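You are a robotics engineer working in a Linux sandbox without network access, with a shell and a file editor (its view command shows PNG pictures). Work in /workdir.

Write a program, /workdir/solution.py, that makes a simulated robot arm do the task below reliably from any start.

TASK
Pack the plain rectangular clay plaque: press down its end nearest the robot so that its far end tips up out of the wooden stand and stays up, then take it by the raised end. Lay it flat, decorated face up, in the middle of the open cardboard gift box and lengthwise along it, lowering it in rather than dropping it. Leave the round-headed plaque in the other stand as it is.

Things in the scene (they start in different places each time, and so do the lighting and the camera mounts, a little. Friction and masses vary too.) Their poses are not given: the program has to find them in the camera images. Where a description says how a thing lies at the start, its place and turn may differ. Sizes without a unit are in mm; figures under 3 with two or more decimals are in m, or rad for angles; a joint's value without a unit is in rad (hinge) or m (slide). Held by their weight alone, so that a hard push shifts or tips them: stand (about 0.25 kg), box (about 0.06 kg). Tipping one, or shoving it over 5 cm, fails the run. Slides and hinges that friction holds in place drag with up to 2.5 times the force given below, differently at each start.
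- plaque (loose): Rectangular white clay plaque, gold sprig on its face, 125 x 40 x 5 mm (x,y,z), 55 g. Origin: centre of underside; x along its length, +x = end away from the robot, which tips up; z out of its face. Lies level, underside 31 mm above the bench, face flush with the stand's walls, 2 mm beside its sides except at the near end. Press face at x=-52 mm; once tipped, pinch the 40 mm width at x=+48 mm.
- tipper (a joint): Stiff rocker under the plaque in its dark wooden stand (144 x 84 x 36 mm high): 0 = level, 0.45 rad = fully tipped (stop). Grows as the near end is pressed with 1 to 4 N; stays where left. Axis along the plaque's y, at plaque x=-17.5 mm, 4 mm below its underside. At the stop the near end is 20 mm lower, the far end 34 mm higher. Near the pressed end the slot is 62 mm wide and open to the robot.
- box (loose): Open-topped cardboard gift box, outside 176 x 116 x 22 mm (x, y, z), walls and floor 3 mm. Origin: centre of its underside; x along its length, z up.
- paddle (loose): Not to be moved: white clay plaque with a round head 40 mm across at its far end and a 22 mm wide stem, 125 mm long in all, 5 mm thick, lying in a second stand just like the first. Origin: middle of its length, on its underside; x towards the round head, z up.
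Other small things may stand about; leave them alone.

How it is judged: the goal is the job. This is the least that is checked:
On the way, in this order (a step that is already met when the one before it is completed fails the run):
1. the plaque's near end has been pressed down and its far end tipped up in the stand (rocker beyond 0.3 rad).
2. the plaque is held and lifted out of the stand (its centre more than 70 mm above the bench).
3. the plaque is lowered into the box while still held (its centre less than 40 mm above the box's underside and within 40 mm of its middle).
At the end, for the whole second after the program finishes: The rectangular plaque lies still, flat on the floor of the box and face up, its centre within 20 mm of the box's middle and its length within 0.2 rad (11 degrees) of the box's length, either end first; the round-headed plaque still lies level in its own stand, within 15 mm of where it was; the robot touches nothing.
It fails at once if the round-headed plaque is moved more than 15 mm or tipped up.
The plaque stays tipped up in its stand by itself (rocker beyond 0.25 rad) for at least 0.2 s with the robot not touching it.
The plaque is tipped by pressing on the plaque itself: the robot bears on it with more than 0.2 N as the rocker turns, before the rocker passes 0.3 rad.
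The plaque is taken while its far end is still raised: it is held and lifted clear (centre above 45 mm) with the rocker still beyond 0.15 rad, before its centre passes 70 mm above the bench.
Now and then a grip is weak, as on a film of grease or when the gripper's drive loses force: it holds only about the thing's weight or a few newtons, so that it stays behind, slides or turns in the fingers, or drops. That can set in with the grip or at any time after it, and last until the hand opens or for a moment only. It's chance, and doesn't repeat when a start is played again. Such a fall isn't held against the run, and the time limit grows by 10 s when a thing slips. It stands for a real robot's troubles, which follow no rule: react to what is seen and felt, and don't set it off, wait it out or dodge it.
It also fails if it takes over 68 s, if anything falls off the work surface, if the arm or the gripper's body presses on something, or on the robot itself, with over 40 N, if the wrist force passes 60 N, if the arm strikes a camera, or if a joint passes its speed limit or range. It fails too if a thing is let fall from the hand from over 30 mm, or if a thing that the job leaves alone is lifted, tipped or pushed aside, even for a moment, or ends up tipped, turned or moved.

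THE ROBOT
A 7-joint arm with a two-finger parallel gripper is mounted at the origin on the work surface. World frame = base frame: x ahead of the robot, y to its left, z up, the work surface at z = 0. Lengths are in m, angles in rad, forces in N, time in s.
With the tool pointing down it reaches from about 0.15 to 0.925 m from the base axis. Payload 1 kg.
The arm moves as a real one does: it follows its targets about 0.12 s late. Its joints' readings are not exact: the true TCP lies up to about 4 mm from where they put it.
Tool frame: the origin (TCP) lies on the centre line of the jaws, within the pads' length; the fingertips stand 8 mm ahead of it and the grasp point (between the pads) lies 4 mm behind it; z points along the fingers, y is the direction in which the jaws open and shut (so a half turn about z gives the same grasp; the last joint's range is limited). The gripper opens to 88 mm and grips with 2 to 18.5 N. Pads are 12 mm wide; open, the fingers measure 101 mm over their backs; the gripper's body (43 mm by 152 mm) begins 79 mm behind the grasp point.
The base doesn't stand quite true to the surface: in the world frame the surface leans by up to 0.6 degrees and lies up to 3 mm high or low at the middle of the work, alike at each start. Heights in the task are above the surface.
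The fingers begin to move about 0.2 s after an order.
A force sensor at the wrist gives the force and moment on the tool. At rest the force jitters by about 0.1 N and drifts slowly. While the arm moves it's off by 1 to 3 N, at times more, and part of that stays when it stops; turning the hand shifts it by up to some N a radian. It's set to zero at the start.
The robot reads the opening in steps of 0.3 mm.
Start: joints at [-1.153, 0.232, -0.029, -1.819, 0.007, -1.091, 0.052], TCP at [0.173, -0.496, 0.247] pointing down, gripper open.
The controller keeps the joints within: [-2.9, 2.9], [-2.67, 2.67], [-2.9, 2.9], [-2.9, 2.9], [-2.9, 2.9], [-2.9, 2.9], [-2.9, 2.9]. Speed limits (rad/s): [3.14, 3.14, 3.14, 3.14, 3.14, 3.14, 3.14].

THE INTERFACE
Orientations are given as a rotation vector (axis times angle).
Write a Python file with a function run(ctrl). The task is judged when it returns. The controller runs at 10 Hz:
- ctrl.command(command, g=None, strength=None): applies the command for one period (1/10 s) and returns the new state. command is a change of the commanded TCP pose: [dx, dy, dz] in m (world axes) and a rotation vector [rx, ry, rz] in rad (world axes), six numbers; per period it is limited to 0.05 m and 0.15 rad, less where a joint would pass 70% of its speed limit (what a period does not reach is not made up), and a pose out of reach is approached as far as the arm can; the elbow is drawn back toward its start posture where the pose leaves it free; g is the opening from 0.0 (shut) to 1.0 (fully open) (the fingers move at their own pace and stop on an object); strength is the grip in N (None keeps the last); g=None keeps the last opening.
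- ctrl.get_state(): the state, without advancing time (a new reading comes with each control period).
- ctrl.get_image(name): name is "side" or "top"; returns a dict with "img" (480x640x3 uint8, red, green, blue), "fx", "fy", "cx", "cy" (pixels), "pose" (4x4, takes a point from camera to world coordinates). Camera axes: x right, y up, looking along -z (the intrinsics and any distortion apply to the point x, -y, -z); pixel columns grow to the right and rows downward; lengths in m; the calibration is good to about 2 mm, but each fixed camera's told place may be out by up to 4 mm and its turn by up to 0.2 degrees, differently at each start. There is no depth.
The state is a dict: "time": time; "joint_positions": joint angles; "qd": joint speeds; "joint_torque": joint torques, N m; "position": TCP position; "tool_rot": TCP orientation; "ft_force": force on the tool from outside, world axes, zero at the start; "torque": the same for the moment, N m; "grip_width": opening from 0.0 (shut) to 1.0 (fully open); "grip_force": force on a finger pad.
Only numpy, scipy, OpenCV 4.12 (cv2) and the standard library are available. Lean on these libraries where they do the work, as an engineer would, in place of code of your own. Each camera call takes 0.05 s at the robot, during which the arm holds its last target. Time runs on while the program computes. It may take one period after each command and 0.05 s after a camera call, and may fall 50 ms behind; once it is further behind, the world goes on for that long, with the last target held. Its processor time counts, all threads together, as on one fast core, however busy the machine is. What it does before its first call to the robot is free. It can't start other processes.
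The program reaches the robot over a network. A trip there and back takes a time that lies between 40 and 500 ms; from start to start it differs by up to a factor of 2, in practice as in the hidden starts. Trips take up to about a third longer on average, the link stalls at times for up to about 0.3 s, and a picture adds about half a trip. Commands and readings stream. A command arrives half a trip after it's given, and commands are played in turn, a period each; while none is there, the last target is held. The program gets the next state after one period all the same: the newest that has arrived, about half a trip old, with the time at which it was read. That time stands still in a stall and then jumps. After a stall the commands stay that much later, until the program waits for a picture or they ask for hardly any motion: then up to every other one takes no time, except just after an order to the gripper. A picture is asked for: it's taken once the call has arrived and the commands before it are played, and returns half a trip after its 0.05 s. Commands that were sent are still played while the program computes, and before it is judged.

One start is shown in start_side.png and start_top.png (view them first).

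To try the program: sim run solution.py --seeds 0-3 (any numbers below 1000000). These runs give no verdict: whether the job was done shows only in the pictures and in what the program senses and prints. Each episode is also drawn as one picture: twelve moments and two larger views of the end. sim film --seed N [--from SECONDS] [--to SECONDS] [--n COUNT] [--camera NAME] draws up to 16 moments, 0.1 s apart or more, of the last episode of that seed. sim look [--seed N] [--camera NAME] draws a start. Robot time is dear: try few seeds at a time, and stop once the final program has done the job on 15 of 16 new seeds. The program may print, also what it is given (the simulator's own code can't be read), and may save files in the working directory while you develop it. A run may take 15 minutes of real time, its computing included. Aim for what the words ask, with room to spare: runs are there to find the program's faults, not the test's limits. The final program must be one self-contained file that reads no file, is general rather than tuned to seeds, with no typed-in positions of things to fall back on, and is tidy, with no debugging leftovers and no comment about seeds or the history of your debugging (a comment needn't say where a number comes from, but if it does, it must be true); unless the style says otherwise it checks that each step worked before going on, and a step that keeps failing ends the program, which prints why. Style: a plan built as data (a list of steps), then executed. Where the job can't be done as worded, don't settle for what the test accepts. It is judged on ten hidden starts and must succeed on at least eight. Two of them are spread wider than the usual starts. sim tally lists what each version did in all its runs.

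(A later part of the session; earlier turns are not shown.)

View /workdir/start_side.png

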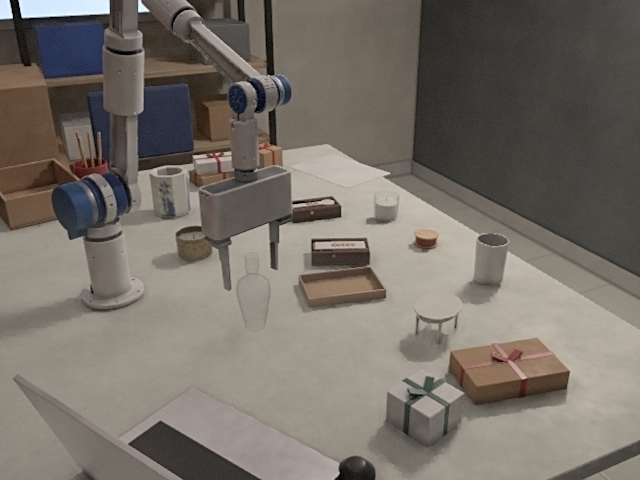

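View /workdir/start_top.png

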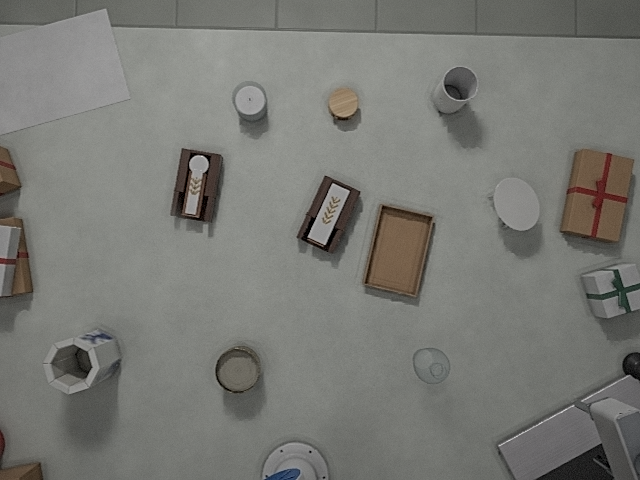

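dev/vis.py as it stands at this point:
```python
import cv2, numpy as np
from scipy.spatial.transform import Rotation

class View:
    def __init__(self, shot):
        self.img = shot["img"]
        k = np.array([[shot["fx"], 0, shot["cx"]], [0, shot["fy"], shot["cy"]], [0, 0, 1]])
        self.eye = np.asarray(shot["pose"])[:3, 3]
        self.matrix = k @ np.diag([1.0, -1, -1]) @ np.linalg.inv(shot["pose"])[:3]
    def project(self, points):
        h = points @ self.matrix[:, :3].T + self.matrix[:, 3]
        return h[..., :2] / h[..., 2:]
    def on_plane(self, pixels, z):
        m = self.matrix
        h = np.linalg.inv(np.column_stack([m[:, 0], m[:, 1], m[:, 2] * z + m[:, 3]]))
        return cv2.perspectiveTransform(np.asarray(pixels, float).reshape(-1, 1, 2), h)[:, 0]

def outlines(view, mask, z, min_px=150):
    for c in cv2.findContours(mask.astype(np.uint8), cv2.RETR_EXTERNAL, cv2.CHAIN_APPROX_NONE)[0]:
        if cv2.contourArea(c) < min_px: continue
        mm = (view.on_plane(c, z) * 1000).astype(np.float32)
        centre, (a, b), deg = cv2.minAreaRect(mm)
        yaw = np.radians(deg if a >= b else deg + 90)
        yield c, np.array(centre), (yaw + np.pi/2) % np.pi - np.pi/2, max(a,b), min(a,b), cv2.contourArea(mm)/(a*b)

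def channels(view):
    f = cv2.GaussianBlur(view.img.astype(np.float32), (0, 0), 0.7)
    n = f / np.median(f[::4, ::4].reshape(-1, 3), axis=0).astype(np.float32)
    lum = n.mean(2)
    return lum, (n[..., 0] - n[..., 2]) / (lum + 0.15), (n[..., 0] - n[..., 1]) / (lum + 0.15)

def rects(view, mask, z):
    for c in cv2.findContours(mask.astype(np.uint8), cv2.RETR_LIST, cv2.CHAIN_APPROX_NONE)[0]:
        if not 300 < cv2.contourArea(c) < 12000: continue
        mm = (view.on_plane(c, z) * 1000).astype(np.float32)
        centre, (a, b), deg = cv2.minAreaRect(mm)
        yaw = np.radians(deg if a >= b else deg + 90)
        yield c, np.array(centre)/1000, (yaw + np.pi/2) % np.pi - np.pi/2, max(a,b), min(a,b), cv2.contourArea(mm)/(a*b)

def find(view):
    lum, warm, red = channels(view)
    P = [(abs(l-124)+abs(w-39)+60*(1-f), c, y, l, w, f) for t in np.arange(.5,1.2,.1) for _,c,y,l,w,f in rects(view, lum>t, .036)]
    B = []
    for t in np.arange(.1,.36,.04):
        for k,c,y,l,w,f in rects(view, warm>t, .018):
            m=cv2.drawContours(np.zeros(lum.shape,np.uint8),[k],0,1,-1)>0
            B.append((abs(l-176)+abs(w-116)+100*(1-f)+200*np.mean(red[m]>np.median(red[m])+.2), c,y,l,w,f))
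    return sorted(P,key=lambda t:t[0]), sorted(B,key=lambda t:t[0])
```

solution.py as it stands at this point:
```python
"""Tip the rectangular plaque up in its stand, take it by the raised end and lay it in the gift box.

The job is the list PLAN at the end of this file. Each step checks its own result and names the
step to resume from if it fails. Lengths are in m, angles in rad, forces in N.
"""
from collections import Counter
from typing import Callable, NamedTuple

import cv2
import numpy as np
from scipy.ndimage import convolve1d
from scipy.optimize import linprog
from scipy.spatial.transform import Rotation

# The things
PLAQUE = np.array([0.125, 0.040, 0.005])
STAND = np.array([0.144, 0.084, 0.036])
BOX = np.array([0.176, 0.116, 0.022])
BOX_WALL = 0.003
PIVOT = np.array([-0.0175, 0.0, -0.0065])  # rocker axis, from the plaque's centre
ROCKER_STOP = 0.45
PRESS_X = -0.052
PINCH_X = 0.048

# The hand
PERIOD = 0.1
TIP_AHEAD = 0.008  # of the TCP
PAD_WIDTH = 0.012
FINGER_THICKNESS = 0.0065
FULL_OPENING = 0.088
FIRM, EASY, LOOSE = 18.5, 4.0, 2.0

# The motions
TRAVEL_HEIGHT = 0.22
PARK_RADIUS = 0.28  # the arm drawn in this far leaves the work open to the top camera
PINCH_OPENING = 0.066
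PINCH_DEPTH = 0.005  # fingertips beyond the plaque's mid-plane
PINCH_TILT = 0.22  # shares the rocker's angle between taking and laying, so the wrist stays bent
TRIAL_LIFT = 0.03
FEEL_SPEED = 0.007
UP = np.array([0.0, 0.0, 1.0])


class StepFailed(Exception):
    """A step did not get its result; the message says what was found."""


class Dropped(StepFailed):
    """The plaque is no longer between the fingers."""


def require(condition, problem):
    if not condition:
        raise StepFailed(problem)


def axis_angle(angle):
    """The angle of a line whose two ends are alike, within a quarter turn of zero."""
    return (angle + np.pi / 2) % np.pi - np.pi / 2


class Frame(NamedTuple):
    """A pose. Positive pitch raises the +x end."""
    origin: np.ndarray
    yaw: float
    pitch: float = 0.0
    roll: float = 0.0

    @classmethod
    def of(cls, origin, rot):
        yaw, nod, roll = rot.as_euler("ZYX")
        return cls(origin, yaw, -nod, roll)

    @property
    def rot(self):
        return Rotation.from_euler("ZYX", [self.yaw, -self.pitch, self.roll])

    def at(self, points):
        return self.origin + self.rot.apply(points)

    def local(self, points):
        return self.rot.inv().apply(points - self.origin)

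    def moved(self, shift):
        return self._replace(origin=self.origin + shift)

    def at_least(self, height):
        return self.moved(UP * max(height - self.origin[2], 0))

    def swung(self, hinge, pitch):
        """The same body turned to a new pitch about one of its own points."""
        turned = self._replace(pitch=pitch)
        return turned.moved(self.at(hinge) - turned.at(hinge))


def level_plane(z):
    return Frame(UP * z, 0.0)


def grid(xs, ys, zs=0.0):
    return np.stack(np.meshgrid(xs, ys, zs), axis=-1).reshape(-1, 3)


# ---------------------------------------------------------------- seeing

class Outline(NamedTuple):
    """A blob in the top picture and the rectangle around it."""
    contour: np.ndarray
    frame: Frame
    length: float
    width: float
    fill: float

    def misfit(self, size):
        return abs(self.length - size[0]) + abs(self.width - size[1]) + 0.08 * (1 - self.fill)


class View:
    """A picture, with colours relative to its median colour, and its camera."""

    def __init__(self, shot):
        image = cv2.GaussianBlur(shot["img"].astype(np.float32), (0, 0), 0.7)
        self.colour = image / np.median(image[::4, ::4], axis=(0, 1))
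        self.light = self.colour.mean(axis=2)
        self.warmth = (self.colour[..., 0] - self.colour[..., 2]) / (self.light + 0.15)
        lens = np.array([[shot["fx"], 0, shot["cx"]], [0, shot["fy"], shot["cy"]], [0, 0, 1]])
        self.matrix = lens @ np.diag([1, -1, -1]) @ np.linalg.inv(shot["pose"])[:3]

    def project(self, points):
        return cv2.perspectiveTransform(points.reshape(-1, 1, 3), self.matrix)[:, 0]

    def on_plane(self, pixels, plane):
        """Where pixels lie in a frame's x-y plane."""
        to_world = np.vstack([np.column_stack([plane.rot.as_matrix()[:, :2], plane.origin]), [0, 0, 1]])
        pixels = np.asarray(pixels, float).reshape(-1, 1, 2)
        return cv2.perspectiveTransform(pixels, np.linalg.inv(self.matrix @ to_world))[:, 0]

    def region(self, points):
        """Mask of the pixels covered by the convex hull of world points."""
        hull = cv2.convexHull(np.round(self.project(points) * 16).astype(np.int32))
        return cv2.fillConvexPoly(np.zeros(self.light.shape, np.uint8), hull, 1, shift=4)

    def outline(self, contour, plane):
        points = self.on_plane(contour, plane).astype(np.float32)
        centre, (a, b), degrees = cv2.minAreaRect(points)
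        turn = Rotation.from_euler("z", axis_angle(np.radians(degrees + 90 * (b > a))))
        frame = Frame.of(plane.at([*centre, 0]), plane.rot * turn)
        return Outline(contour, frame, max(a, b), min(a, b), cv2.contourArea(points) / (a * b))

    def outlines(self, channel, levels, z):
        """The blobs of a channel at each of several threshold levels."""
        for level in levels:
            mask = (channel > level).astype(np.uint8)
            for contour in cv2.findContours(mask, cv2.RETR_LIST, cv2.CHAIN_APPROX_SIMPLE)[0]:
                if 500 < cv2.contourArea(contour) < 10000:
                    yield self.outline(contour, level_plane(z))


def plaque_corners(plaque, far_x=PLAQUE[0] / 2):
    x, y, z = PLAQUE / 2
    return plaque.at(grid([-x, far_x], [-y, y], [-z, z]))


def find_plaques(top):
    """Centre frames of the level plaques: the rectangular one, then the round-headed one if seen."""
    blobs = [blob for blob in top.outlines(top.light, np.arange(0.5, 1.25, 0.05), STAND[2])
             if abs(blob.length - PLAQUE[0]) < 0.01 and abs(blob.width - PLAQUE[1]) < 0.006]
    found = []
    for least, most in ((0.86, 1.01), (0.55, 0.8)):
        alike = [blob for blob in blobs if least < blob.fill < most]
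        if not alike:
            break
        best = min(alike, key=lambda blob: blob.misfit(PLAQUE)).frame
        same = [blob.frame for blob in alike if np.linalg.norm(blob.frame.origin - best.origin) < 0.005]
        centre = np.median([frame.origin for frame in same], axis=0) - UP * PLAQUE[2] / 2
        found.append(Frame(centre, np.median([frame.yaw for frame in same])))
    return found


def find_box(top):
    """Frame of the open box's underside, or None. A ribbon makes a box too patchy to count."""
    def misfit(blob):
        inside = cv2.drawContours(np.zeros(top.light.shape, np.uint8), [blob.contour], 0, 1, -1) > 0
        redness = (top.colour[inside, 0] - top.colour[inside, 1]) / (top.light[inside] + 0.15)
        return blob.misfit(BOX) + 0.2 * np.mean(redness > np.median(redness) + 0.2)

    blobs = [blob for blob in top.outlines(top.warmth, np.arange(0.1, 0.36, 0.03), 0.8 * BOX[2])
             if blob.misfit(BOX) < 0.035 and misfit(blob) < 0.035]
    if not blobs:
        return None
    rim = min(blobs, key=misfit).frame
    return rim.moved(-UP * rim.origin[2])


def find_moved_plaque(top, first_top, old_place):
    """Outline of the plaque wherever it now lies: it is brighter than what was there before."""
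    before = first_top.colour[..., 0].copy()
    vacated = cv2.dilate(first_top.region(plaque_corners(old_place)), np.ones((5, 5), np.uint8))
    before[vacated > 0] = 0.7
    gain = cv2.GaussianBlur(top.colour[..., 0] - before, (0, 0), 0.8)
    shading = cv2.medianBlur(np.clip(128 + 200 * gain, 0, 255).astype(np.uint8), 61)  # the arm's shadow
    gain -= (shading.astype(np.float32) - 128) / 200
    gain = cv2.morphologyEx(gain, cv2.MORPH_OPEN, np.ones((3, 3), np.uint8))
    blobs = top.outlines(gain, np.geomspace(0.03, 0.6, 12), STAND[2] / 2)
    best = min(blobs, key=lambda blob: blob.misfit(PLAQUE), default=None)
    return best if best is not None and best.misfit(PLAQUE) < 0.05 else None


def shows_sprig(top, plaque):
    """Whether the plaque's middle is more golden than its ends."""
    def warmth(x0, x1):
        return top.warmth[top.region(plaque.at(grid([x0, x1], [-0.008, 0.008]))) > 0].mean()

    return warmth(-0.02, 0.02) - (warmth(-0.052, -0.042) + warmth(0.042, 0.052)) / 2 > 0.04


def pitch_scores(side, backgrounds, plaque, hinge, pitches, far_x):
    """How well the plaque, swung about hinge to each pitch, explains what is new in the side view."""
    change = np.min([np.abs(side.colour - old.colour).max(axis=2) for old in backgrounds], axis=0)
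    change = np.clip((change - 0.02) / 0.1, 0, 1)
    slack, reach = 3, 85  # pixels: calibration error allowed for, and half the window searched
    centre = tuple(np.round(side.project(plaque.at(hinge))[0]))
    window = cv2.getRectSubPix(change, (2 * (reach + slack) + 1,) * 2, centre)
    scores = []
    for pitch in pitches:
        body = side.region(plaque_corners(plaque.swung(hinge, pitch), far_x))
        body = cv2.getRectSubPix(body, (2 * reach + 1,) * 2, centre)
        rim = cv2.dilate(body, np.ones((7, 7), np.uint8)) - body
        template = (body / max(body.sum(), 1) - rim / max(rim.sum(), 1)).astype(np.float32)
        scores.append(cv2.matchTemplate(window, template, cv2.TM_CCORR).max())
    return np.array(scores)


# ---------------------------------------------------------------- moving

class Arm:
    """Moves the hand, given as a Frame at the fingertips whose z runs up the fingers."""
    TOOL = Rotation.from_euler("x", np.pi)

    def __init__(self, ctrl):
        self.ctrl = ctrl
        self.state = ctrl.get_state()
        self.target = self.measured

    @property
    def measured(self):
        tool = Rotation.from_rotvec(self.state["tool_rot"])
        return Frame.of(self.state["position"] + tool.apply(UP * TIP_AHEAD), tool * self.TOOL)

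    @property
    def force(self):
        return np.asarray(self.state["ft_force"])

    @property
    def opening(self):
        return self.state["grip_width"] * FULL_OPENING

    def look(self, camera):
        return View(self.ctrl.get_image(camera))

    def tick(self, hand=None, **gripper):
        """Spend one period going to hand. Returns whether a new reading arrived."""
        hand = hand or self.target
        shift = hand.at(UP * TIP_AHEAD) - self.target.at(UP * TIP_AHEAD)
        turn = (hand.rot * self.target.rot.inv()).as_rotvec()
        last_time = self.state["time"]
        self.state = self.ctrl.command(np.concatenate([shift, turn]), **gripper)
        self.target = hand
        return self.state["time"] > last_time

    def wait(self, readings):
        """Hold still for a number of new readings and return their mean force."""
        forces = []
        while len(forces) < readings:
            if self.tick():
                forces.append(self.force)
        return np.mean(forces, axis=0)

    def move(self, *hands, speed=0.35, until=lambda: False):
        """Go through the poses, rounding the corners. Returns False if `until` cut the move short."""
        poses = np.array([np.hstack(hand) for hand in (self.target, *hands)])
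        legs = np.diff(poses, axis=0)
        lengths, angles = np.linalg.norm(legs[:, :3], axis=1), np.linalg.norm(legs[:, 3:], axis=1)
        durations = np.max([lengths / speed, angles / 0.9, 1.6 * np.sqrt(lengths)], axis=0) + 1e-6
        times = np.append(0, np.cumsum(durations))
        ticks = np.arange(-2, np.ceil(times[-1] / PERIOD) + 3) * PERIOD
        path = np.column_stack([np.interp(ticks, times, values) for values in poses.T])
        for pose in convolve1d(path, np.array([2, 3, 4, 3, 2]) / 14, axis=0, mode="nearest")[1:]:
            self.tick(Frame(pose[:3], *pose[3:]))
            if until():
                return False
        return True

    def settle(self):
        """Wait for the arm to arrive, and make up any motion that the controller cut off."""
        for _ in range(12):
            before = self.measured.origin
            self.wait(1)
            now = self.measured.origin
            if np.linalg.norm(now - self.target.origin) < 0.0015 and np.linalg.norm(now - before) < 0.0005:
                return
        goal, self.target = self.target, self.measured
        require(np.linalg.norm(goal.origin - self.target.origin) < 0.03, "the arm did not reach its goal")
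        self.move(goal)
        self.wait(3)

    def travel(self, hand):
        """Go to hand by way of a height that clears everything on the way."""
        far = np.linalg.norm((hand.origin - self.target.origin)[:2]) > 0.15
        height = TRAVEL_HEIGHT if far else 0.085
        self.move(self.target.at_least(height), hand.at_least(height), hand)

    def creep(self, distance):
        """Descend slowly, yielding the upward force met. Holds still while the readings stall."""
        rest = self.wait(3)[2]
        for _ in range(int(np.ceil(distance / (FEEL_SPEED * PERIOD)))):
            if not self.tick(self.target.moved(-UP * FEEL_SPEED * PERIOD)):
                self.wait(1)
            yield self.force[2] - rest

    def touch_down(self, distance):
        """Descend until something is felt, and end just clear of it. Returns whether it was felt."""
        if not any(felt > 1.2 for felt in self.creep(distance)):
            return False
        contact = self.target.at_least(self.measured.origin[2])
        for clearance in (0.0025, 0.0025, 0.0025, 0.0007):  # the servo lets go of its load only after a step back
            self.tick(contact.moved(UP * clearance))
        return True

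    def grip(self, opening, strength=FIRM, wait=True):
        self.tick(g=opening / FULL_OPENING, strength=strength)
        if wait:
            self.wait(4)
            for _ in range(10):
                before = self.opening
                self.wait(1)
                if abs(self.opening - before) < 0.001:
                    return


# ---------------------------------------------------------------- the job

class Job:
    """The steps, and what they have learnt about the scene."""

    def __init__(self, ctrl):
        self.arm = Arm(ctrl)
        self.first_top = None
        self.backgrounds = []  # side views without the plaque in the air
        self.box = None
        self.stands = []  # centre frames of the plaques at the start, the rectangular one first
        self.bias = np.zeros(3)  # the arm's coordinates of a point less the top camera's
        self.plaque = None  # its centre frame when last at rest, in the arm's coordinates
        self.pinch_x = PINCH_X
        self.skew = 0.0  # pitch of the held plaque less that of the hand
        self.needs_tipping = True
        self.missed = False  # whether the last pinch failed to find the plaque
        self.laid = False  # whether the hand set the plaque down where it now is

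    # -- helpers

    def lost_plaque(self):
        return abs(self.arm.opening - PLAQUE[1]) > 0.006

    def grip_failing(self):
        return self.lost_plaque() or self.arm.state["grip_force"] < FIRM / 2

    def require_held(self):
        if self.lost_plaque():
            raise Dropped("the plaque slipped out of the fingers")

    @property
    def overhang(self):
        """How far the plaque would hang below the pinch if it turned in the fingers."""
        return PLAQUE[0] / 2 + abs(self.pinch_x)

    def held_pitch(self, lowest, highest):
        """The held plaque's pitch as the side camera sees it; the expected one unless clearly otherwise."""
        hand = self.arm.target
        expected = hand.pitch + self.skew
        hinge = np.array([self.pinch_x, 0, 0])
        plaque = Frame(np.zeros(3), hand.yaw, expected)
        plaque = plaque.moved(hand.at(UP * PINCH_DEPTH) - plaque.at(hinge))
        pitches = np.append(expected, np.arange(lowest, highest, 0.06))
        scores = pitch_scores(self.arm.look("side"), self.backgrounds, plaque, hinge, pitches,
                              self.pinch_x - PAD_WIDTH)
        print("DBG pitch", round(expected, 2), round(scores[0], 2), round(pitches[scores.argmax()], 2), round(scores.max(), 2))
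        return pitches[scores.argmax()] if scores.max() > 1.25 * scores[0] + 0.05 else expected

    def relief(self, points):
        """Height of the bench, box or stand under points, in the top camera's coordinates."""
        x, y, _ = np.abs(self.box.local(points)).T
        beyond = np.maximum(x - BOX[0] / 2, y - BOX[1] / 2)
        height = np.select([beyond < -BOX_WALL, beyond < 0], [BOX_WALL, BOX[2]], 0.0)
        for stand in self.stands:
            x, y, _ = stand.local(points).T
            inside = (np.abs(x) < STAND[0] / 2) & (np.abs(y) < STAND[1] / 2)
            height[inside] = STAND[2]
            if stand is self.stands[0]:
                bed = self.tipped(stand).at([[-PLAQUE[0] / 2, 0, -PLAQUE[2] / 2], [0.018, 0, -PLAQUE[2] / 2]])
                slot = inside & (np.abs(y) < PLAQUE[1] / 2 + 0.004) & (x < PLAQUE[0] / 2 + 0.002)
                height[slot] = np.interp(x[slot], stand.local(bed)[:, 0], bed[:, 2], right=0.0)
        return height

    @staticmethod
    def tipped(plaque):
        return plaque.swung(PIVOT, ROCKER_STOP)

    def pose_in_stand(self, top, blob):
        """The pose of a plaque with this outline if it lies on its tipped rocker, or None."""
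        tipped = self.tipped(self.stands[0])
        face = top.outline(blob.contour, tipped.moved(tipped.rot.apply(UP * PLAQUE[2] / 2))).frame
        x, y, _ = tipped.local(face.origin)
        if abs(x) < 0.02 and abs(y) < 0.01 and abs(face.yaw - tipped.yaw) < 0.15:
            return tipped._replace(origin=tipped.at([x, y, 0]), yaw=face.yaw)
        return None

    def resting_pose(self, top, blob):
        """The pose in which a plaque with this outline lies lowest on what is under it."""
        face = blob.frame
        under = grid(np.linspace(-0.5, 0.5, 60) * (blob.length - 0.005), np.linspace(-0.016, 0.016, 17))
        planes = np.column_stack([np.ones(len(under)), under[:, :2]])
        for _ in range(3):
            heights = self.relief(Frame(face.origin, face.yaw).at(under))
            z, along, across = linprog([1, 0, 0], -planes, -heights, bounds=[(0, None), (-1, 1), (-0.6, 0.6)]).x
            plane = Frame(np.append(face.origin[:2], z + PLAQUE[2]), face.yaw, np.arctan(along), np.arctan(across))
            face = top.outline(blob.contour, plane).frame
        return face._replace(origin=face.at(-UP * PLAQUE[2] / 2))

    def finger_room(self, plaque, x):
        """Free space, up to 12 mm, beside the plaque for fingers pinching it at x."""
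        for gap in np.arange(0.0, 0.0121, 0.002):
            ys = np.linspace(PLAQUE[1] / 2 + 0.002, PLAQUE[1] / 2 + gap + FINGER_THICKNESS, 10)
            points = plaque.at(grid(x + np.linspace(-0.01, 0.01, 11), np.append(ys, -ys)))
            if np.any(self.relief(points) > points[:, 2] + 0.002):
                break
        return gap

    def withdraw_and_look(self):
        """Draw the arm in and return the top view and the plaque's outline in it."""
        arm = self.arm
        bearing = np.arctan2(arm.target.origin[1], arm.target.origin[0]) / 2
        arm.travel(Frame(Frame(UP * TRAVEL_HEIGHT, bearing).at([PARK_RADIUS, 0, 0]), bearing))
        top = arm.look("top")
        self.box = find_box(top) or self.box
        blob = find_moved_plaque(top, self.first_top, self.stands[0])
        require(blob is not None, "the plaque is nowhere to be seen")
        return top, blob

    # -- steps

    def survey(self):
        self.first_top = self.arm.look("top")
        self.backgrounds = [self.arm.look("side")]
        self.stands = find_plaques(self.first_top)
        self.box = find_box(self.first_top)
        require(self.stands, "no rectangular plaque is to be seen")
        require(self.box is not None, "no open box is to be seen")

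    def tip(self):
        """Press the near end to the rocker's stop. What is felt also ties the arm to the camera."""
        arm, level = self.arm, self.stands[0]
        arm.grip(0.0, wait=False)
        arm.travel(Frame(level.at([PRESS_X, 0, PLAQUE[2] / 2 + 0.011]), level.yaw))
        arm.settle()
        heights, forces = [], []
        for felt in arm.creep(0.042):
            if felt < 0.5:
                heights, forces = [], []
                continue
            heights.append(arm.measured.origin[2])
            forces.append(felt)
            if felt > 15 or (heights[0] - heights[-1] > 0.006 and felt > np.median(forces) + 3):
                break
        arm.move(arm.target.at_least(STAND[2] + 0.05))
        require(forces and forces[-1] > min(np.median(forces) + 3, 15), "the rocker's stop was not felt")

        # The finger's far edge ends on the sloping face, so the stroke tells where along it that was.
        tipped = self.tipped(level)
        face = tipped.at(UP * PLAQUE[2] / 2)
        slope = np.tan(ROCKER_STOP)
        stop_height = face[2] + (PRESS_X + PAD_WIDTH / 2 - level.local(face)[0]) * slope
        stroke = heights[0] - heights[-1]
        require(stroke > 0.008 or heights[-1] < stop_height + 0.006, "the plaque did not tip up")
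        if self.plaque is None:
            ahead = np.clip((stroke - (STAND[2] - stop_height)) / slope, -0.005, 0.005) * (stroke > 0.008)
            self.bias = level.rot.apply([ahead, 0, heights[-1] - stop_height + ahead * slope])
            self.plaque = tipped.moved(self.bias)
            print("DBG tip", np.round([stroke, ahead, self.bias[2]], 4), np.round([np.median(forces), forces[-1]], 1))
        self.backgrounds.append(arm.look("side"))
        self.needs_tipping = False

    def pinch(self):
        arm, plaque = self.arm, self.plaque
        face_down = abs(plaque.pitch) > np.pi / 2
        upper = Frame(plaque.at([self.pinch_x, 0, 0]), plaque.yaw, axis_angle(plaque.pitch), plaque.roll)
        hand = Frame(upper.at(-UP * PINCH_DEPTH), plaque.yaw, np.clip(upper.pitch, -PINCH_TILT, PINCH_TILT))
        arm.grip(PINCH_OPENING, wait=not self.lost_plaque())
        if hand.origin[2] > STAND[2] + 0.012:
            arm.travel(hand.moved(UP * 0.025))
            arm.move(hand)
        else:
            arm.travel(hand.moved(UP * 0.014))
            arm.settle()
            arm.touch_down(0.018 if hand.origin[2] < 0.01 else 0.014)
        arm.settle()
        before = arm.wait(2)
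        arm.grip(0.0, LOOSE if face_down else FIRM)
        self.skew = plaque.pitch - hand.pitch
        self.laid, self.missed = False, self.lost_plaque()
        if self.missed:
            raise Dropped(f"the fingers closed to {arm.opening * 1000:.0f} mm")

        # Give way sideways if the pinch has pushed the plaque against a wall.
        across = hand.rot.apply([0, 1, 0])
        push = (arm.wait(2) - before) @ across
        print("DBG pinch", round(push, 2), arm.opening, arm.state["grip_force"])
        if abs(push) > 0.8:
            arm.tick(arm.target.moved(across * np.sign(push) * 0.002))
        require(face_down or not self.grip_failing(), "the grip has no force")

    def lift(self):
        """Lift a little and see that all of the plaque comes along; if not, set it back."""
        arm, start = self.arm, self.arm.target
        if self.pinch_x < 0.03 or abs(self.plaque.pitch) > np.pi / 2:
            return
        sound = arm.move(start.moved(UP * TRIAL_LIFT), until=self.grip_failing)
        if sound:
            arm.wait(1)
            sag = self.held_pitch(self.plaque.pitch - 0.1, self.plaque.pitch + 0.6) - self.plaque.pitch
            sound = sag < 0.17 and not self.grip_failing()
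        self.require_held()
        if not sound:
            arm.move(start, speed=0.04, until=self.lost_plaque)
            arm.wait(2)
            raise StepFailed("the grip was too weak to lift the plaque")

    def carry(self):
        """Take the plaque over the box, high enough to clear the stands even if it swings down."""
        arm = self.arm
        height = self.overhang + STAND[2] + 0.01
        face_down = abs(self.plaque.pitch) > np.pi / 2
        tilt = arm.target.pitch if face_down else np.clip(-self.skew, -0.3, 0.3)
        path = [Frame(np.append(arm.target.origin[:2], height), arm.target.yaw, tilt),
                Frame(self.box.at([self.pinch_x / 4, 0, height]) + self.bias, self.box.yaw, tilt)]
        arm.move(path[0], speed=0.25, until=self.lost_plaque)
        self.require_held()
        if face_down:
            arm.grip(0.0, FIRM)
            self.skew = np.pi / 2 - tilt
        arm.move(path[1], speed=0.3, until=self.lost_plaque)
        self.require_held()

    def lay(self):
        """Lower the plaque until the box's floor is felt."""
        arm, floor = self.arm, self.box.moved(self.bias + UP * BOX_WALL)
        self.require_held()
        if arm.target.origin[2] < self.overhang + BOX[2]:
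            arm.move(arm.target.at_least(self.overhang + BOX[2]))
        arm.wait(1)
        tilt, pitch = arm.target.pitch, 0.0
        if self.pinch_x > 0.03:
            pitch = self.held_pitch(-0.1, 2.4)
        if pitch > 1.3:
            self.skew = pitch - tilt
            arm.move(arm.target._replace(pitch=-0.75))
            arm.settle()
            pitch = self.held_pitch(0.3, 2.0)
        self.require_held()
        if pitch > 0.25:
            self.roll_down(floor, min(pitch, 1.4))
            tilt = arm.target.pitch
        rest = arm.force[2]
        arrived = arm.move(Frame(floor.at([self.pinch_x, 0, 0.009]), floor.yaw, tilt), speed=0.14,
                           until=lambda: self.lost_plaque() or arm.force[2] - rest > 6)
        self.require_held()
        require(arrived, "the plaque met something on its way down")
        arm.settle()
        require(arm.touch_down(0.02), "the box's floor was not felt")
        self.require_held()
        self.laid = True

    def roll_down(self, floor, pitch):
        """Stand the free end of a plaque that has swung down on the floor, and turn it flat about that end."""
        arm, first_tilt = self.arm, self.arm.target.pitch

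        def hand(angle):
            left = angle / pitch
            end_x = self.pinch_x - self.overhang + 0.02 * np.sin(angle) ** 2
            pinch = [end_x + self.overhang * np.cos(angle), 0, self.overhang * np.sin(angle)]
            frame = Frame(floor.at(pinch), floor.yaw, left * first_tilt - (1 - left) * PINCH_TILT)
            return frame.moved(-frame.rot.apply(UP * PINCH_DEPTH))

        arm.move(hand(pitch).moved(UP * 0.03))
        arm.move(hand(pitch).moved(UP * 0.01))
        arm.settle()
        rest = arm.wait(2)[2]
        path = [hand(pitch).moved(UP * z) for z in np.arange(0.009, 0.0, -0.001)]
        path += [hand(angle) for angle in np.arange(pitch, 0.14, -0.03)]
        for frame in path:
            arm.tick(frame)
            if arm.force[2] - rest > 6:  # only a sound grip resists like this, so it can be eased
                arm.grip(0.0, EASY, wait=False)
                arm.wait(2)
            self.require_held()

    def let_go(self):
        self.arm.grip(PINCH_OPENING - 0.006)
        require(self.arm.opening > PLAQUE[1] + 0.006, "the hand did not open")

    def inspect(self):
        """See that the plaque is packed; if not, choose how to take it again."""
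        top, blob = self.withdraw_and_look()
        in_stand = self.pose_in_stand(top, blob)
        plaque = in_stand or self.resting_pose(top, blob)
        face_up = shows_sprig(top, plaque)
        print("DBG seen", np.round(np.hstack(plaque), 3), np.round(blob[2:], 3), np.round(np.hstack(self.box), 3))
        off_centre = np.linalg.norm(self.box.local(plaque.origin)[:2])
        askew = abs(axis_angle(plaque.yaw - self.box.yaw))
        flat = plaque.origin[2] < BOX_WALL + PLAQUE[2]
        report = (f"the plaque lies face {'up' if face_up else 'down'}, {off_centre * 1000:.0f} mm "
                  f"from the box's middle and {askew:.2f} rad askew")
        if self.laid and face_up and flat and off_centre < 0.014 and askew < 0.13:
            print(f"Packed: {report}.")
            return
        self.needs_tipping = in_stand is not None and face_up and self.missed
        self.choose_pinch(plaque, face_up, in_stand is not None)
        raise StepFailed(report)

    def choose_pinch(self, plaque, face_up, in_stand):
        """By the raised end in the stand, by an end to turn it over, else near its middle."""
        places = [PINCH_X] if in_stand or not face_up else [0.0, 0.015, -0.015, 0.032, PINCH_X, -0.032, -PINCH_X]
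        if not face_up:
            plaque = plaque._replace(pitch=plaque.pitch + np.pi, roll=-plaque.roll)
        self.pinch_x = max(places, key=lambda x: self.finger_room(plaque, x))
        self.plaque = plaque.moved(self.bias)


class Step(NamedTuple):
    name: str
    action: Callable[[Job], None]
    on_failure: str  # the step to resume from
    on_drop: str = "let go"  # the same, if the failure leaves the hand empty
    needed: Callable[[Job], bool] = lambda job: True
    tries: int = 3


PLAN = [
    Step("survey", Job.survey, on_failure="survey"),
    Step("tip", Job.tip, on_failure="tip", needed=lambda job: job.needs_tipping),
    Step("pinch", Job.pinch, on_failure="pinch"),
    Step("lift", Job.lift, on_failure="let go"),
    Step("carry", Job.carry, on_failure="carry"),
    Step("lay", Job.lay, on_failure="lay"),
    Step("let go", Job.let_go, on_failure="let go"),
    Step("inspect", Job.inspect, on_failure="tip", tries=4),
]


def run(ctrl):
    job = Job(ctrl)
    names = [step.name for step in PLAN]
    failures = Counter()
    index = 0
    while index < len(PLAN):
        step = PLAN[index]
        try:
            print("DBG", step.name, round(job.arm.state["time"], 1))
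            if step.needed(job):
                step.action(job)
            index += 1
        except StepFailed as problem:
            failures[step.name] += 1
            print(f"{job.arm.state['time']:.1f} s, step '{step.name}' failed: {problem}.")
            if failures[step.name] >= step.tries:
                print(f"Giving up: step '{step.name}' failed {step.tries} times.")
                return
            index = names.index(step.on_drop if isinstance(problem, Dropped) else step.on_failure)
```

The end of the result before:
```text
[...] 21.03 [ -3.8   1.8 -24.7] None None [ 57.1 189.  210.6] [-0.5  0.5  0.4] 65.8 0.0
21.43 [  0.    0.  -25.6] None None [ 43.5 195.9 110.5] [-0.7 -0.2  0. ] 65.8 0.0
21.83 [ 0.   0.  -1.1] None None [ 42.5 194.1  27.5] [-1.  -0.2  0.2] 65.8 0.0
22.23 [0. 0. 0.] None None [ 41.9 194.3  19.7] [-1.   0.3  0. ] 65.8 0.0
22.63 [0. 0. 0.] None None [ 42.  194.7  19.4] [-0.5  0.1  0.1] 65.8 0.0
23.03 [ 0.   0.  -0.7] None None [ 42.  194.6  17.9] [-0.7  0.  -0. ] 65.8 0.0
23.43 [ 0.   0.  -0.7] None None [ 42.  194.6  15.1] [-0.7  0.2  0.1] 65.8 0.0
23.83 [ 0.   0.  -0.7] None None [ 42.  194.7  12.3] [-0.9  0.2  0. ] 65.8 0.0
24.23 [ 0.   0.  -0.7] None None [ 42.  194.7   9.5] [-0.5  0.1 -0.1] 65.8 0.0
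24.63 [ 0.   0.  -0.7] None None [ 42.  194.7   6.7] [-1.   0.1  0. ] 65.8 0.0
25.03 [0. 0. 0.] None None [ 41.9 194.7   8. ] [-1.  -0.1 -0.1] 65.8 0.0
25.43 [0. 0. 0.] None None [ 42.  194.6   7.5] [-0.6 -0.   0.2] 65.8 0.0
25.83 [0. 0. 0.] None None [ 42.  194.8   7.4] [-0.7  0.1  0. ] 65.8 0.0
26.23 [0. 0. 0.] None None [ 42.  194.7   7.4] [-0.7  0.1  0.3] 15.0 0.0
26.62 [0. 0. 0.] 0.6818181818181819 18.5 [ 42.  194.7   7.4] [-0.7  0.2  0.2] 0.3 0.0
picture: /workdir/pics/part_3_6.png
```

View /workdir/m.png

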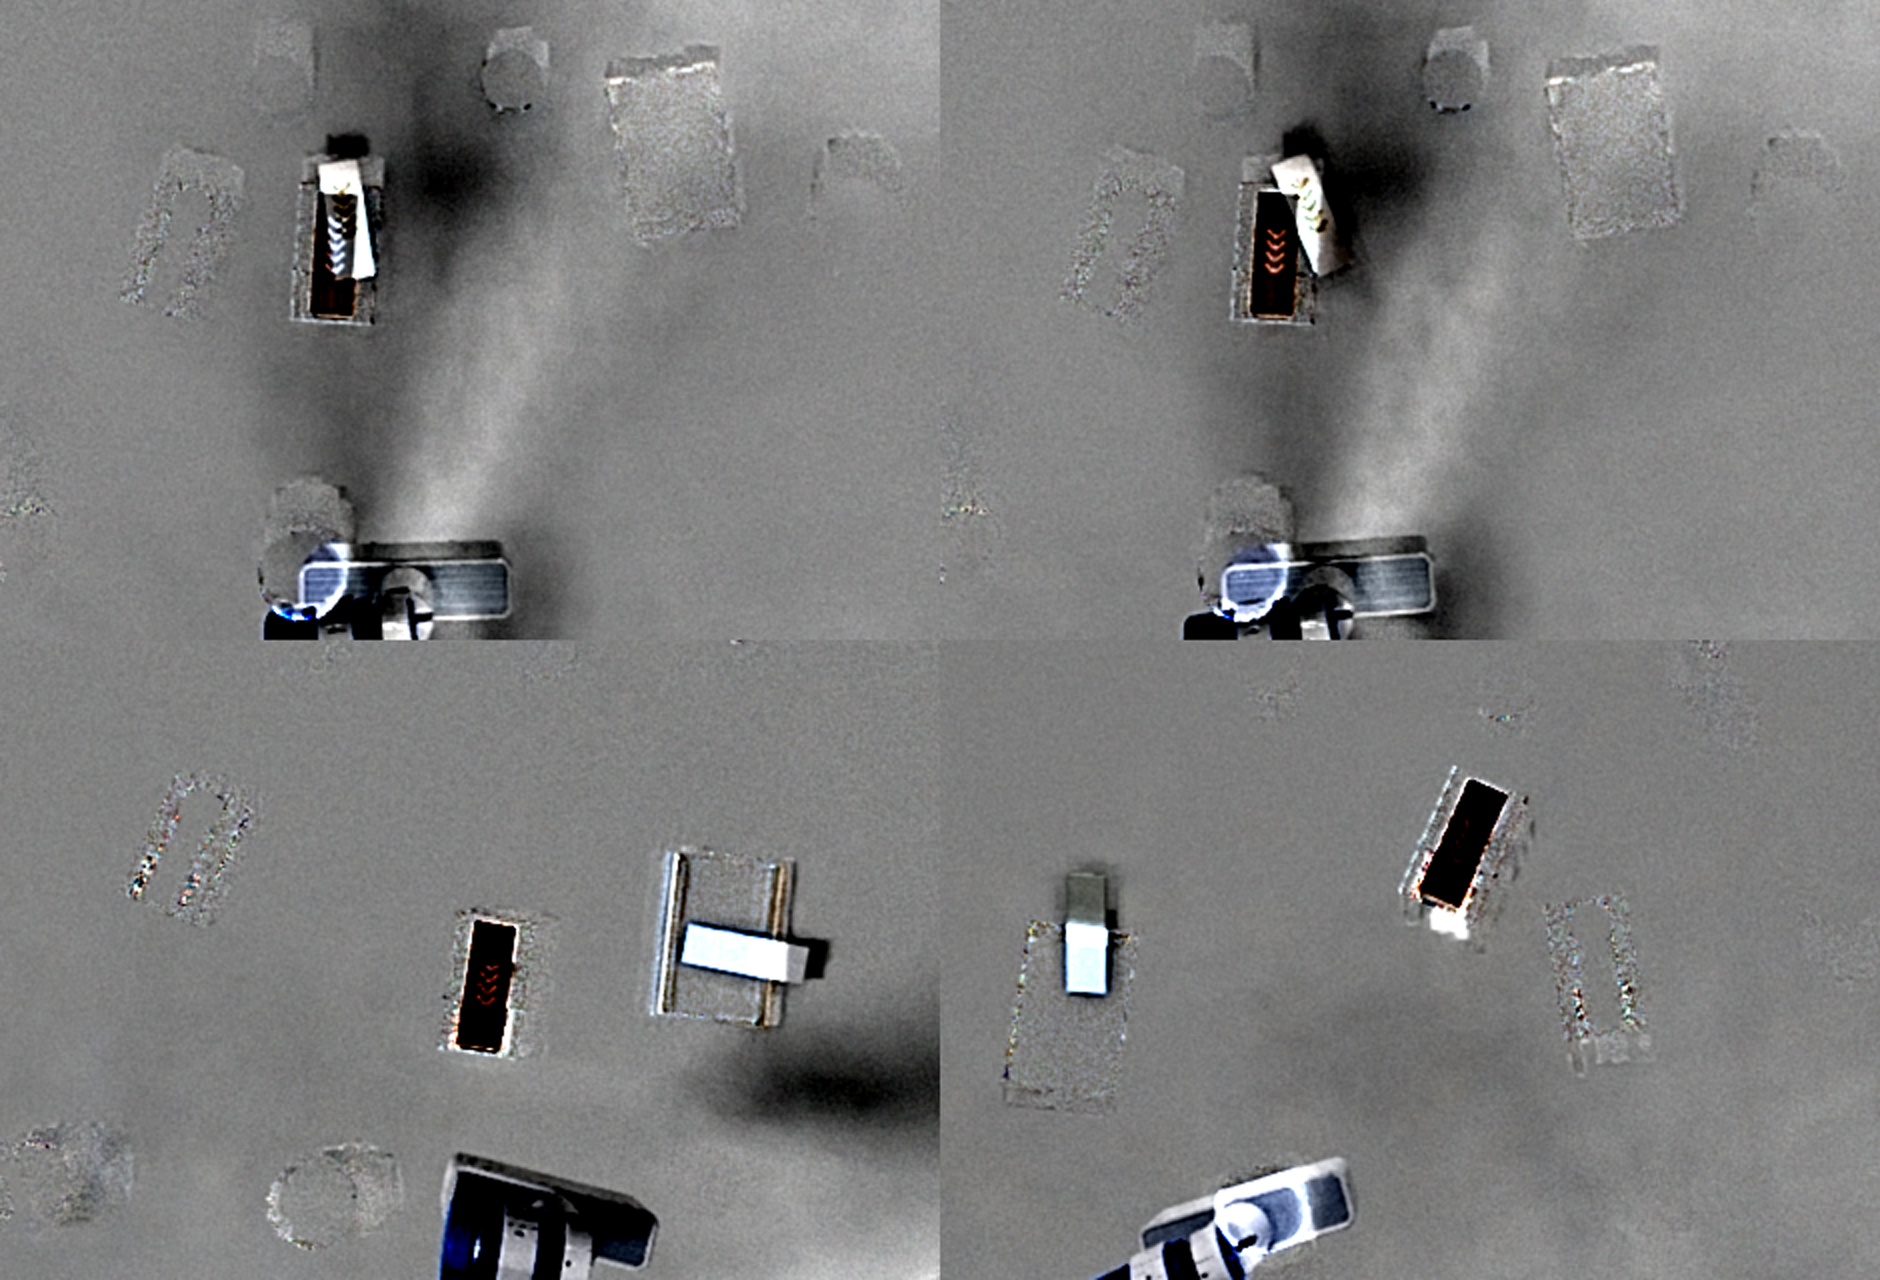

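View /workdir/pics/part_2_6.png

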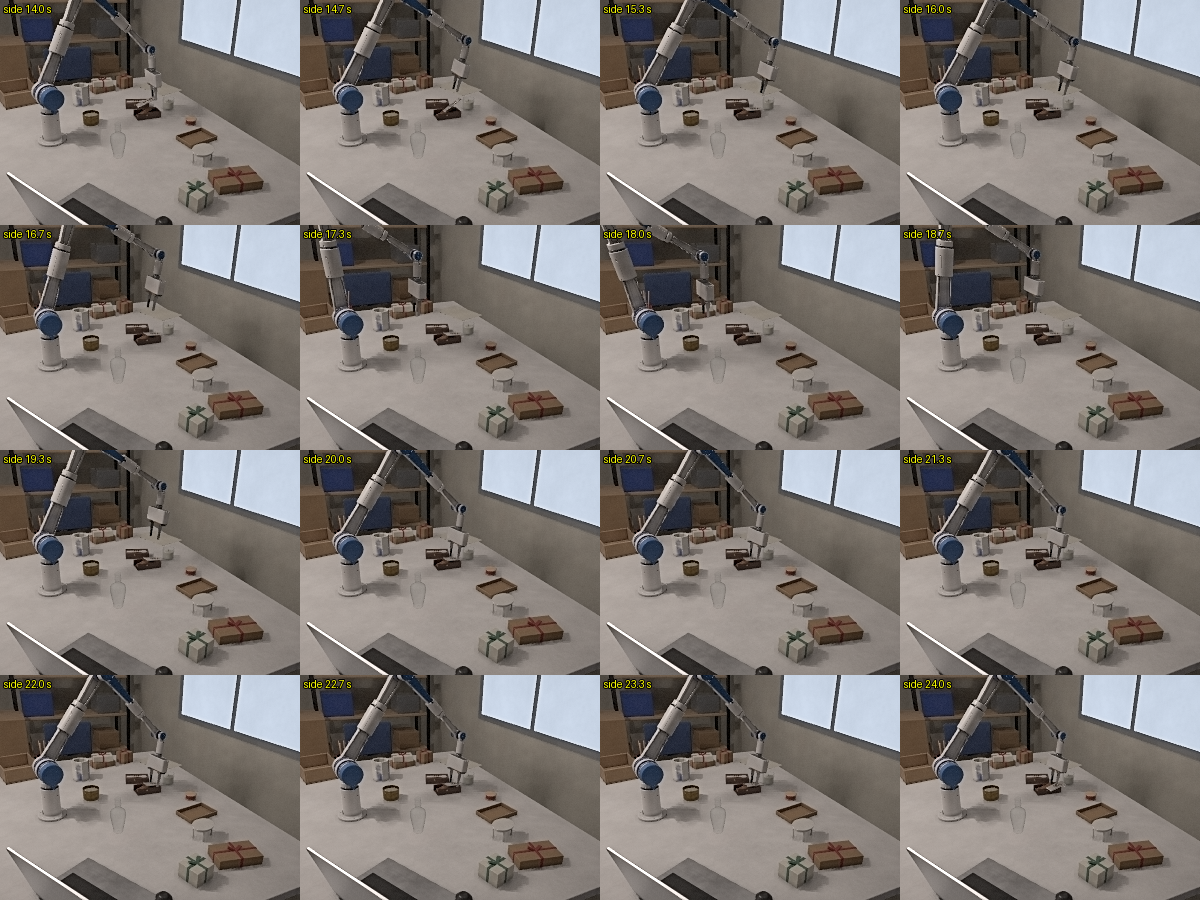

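```bash
cd /workdir; cp solution.py dev/v2.py; python3 - <<'E'
s=open('solution.py').read()
def rep(a,b):
    global s
    assert s.count(a)==1,(s.count(a),a)
    s=s.replace(a,b)
def between(a,b,new):
    global s
    i=s.index(a);j=s.index(b,i);s=s[:i]+new+s[j:]
rep("import linprog","import differential_evolution")
rep('''    """A picture, with colours relative to its median colour, and its camera."""''','''    """A picture, with colours relative to the bench's, and its camera."""''')
rep("np.median(image[::4, ::4], axis=(0, 1))","np.median(image[len(image) // 3::4, ::4], axis=(0, 1))")
rep('''        lens = np.array''','''        self.eye = np.asarray(shot["pose"])[:3, 3]
        lens = np.array''')
between("    def project(","    def region(",'''    def project(self, points):
        pixels = cv2.perspectiveTransform(points.reshape(-1, 1, 3), self.matrix)
        return pixels.reshape(*points.shape[:-1], 2)

    def on_plane(self, pixels, z):
        """World x, y of pixels that show the level plane at height z."""
        to_image = self.matrix @ np.array([[1, 0, 0], [0, 1, 0], [0, 0, z], [0, 0, 1]])
        return cv2.perspectiveTransform(pixels.astype(float), np.linalg.inv(to_image))

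''')
between("    def outline(self","def find_plaques(",'''    def outlines(self, channel, levels, z):
        """The blobs of a channel at each of several threshold levels, taken to lie at height z."""
        for level in levels:
            mask = (channel > level).astype(np.uint8)
            for contour in cv2.findContours(mask, cv2.RETR_LIST, cv2.CHAIN_APPROX_SIMPLE)[0]:
                if 500 < cv2.contourArea(contour) < 10000:
                    points = self.on_plane(contour, z).astype(np.float32)
                    centre, (a, b), degrees = cv2.minAreaRect(points)
                    frame = Frame(np.array([*centre, z]), axis_angle(np.radians(degrees + 90 * (b > a))))
                    yield Outline(contour, frame, max(a, b), min(a, b), cv2.contourArea(points) / (a * b))

    def gradient(self):
        shade = np.log(self.light + 0.3)
        return np.dstack([cv2.Sobel(shade, -1, 1, 0), cv2.Sobel(shade, -1, 0, 1)]) / 8


''')
rep('''def level_plane(z):
    return Frame(UP * z, 0.0)


''','')
between("def find_moved_plaque(","def shows_sprig(",'''def rotations(poses):
    """Rotation matrices of poses given as rows of x, y, z, yaw, pitch, roll."""
    return Rotation.from_euler("ZYX", poses[:, 3:] * [1, -1, 1]).as_matrix()


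def place(poses, points):
    """World coordinates of the same body points in each of many poses."""
    return poses[:, None, :3] + points @ rotations(poses).transpose(0, 2, 1)


class Evidence:
    """Judges plaque poses against a view: a pale patch with edges that were not there at the start."""
    LONG, SHORT = np.linspace(-0.47, 0.47, 16), np.linspace(-0.38, 0.38, 5)
    BORDER = np.vstack([grid(LONG, [-0.5, 0.5]), grid([-0.5, 0.5], SHORT)])
    OUTWARD = np.trunc(2 * BORDER)
    INSIDE = grid(LONG[1:-1:2], [-0.33, 0.33], 0.5)

    def __init__(self, view, first_view, first_plaque):
        self.view = view
        vacated = first_view.region(first_plaque.at(grid(*np.outer(PLAQUE + 0.012, [-0.5, 0.5]))))
        gradient = view.gradient()
        self.edges = np.dstack([gradient, gradient - first_view.gradient() * (1 - vacated[..., None])])
        self.pale = np.clip((view.light - 0.5) / 0.25, 0, 1) * np.clip((0.3 - view.warmth) / 0.15, 0, 1)

    def score(self, poses, shift=0.0):
        """Between 0 and 1 for each pose. shift moves the plaque's image, in pixels."""
        def sample(channel, pixels):
            return cv2.remap(channel, (pixels + shift).astype(np.float32), None, cv2.INTER_LINEAR)

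        # The silhouette follows the lower edge of a side that faces the camera, else the upper edge.
        rots = rotations(poses)
        eye = np.einsum("ni,nij->nj", self.view.eye - poses[:, :3], rots)
        height = -np.sign(eye @ self.OUTWARD.T) * np.sign(eye[:, 2:]) * PLAQUE[2] / 2
        border = place(poses, self.BORDER * PLAQUE) + height[..., None] * rots[:, None, :, 2]
        pixels = self.view.project(border)
        along = self.view.project(border + 0.01 * np.cross(self.OUTWARD, UP) @ rots.transpose(0, 2, 1)) - pixels
        inward = along[..., ::-1] * [-1, 1] / (np.linalg.norm(along, axis=2, keepdims=True) + 1e-9)
        inward *= np.sign(eye[:, 2, None, None])
        edges = sample(self.edges, pixels)
        step, change = (edges[..., :2] * inward).sum(axis=2), (edges[..., 2:] * inward).sum(axis=2)
        strength = np.minimum(np.abs(step), np.abs(change))
        outline = (np.where(step > 0, 1.0, 0.6) * strength / (strength + 0.02)).mean(axis=1)
        return outline * sample(self.pale, self.view.project(place(poses, self.INSIDE * PLAQUE))).mean(axis=1) ** 2

    def best_shift(self, plaque, reach):
        """The best score of one pose with its image shifted by up to reach pixels, and that shift."""
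        shifts = grid(*[np.linspace(-reach, reach, 13)] * 2)[:, None, :2]
        scores = self.score(np.tile(np.hstack(plaque), (len(shifts), 1)), shifts)
        return scores.max(), shifts[scores.argmax(), 0]


def find_loose_plaque(top, side, side_shift, spots, relief):
    """Fit the plaque to the Evidence of both cameras, searching at spots. Returns its pose and top score."""
    new_edges = np.minimum(np.linalg.norm(top.edges[..., :2], axis=2), np.linalg.norm(top.edges[..., 2:], axis=2))
    busy = cv2.blur(new_edges / (new_edges + 0.02), (31, 31)) * cv2.blur(top.pale, (9, 9))
    pixels = top.view.project(spots)[None].astype(np.float32)
    spots = spots[np.argsort(cv2.remap(busy, pixels, None, cv2.INTER_LINEAR)[0])[-500:]]
    guesses = [np.column_stack([spots, np.tile([yaw, 0, 0], (len(spots), 1))]) for yaw in np.arange(-1.55, 1.6, 0.1)]
    guess = np.vstack(guesses)[np.concatenate([top.score(poses) for poses in guesses]).argmax()]
    sight = (top.view.eye - guess[:3]) / (top.view.eye - guess[:3])[2]
    underside = grid(np.linspace(-0.48, 0.48, 41), [-0.42, 0, 0.42], -0.5) * PLAQUE

    def poses_of(changes):  # a change of height slides the plaque along the top camera's line of sight
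        poses = guess + changes
        poses[:, :2] += changes[:, 2:3] * sight[:2]
        return poses

    def cost(changes):
        poses = poses_of(changes.T)
        points = place(poses, underside).reshape(-1, 3)
        sunk = np.maximum(relief(points) - points[:, 2], 0).reshape(len(poses), -1).max(axis=1)
        return 3 * poses[:, 2] + 15 * sunk - top.score(poses) - 0.7 * side.score(poses, side_shift)

    limits = [(-0.012, 0.012)] * 2 + [(-guess[2], 0.06 - guess[2]), (-0.2, 0.2), (-0.7, 0.7), (-0.6, 0.6)]
    fit = differential_evolution(cost, limits, popsize=20, maxiter=70, tol=1e-3, polish=False,
                                 mutation=(0.4, 0.9), vectorized=True, updating="deferred", rng=0)
    pose = poses_of(fit.x[None])
    print("DBG fit", np.round(guess, 3), np.round(pose[0], 3), top.score(pose), side.score(pose, side_shift))
    return Frame(pose[0, :3], *pose[0, 3:]), top.score(pose)[0]


''')
rep('''def shows_sprig(''','''def plaque_corners(plaque, far_x=PLAQUE[0] / 2):
    x, y, z = PLAQUE / 2
    return plaque.at(grid([-x, far_x], [-y, y], [-z, z]))


def shows_sprig(''')
rep("side.project(plaque.at(hinge))[0]","side.project(plaque.at(hinge))")
between("            if stand is self.stands[0]:","        return height",'''            if stand is self.stands[0]:
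                height[inside & (np.abs(y) < PLAQUE[1] / 2 + 0.004) & (x < PLAQUE[0] / 2 + 0.002)] = 0.01
''')
between("    def pose_in_stand(","    def finger_room(","")
between("    def withdraw_and_look(","    # -- steps",'''    def withdraw_and_look(self):
        """Draw the arm in and find the plaque near the way from stand to box. Returns its pose and the top view."""
        arm, start = self.arm, self.stands[0]
        bearing = np.arctan2(arm.target.origin[1], arm.target.origin[0]) / 2
        arm.travel(Frame(Frame(UP * TRAVEL_HEIGHT, bearing).at([PARK_RADIUS, 0, 0]), bearing))
        top, side = arm.look("top"), arm.look("side")
        self.box = find_box(top) or self.box
        way = self.box.origin - start.origin
        length = np.linalg.norm(way[:2])
        corridor = Frame(start.origin * [1, 1, 0.5], np.arctan2(way[1], way[0]))
        spots = corridor.at(grid(np.arange(-0.2, length + 0.2, 0.004), np.arange(-0.2, 0.2, 0.004)))
        spots = spots[np.linalg.norm(spots[:, :2], axis=1) > PARK_RADIUS + 0.04]
        plaque, score = find_loose_plaque(Evidence(top, self.first_top, start), Evidence(side, self.backgrounds[0], start),
                                          self.side_shift, spots, self.relief)
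        require(score > 0.25, "the plaque is nowhere to be seen")
        return plaque, top

''')
rep('''        self.backgrounds.append(arm.look("side"))
''','''        self.backgrounds.append(arm.look("side"))
        seen = Evidence(self.backgrounds[-1], self.backgrounds[0], level)
        score, self.side_shift = seen.best_shift(tipped, reach=4)
        print("DBG tipped", score, self.side_shift, seen.best_shift(level, reach=4))
''')
between("        top, blob = self.withdraw_and_look()","        off_centre =",'''        plaque, top = self.withdraw_and_look()
        face_up = shows_sprig(top, plaque)
''')
between("        self.needs_tipping = in_stand is not None","        raise StepFailed(report)",'''        x, y, _ = self.stands[0].local(plaque.origin)
        in_stand = face_up and abs(x) < 0.02 and abs(y) < 0.01 and abs(plaque.yaw - self.stands[0].yaw) < 0.15
        self.needs_tipping = in_stand and plaque.pitch < 0.3
        self.choose_pinch(self.tipped(self.stands[0]) if self.needs_tipping else plaque, face_up, in_stand)
''')
open('solution.py','w').write(s)
E
cat > dev/t3.py <<'E'
import sys;sys.path.insert(0,'.')
from solution import *
import pickle,glob,time
np.set_printoptions(precision=2,suppress=True,linewidth=200)
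for f in sorted(glob.glob('dev/rec/*.pkl')):
    ims,log=pickle.load(open(f,'rb'))
    top=View(ims[0][1]);sides=[View(d) for n,d,s in ims if n=='side']
    st=find_plaques(top)[0]
    e=Evidence(sides[1],sides[0],st)
    print(f,[np.hstack(e.best_shift(st.swung(PIVOT,p),4)) for p in (0,.15,.3,.45)])
E
python3 dev/t3.py
```

```text
dev/rec/a_417540.pkl [array([0.5 , 4.  , 0.67]), array([0.65, 2.67, 4.  ]), array([0.73, 2.  , 4.  ]), array([0.73, 2.67, 4.  ])]
dev/rec/a_418173.pkl [array([ 0.22, -0.67, -4.  ]), array([ 0.26,  4.  , -4.  ]), array([ 0.45,  3.33, -2.67]), array([ 0.48,  4.  , -3.33])]
dev/rec/a_427206.pkl [array([0.26, 2.  , 1.33]), array([ 0.3,  4. , -4. ]), array([ 0.45,  1.33, -2.67]), array([ 0.54,  1.33, -2.67])]
dev/rec/a_440465.pkl [array([ 0.33,  0.  , -4.  ]), array([ 0.4, -2. , -4. ]), array([0.5 , 0.  , 1.33]), array([0.73, 0.  , 1.33])]
dev/rec/b_426482.pkl [array([ 0.19, -2.67,  0.  ]), array([ 0.29, -3.33,  2.  ]), array([ 0.51, -2.  ,  0.  ]), array([ 0.62,  2.  , -2.  ])]
dev/rec/c_427206.pkl [array([0.26, 2.67, 1.33]), array([ 0.29,  4.  , -4.  ]), array([ 0.47,  1.33, -2.67]), array([ 0.54,  1.33, -2.67])]
dev/rec/d_426482.pkl [array([ 0.19, -2.67,  0.  ]), array([ 0.29, -2.  ,  1.33]), array([ 0.52, -2.  ,  0.  ]), array([ 0.62,  2.  , -2.  ])]
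dev/rec/e_414890.pkl [array([ 0.23,  0.  , -4.  ]), array([ 0.27,  2.67, -4.  ]), array([ 0.47,  0.67, -1.33]), array([ 0.55,  1.33, -2.  ])]
dev/rec/exp_432643.pkl [array([ 0.26, -3.33, -2.67]), array([ 0.34,  4.  , -4.  ]), array([ 0.52,  4.  , -0.67]), array([ 0.54, -0.67,  1.33])]
dev/rec/f_454530.pkl [array([ 0.18,  0.67, -2.  ]), array([ 0.27, -2.67,  0.67]), array([ 0.45,  0.  , -1.33]), array([ 0.62,  1.33, -1.33])]
```

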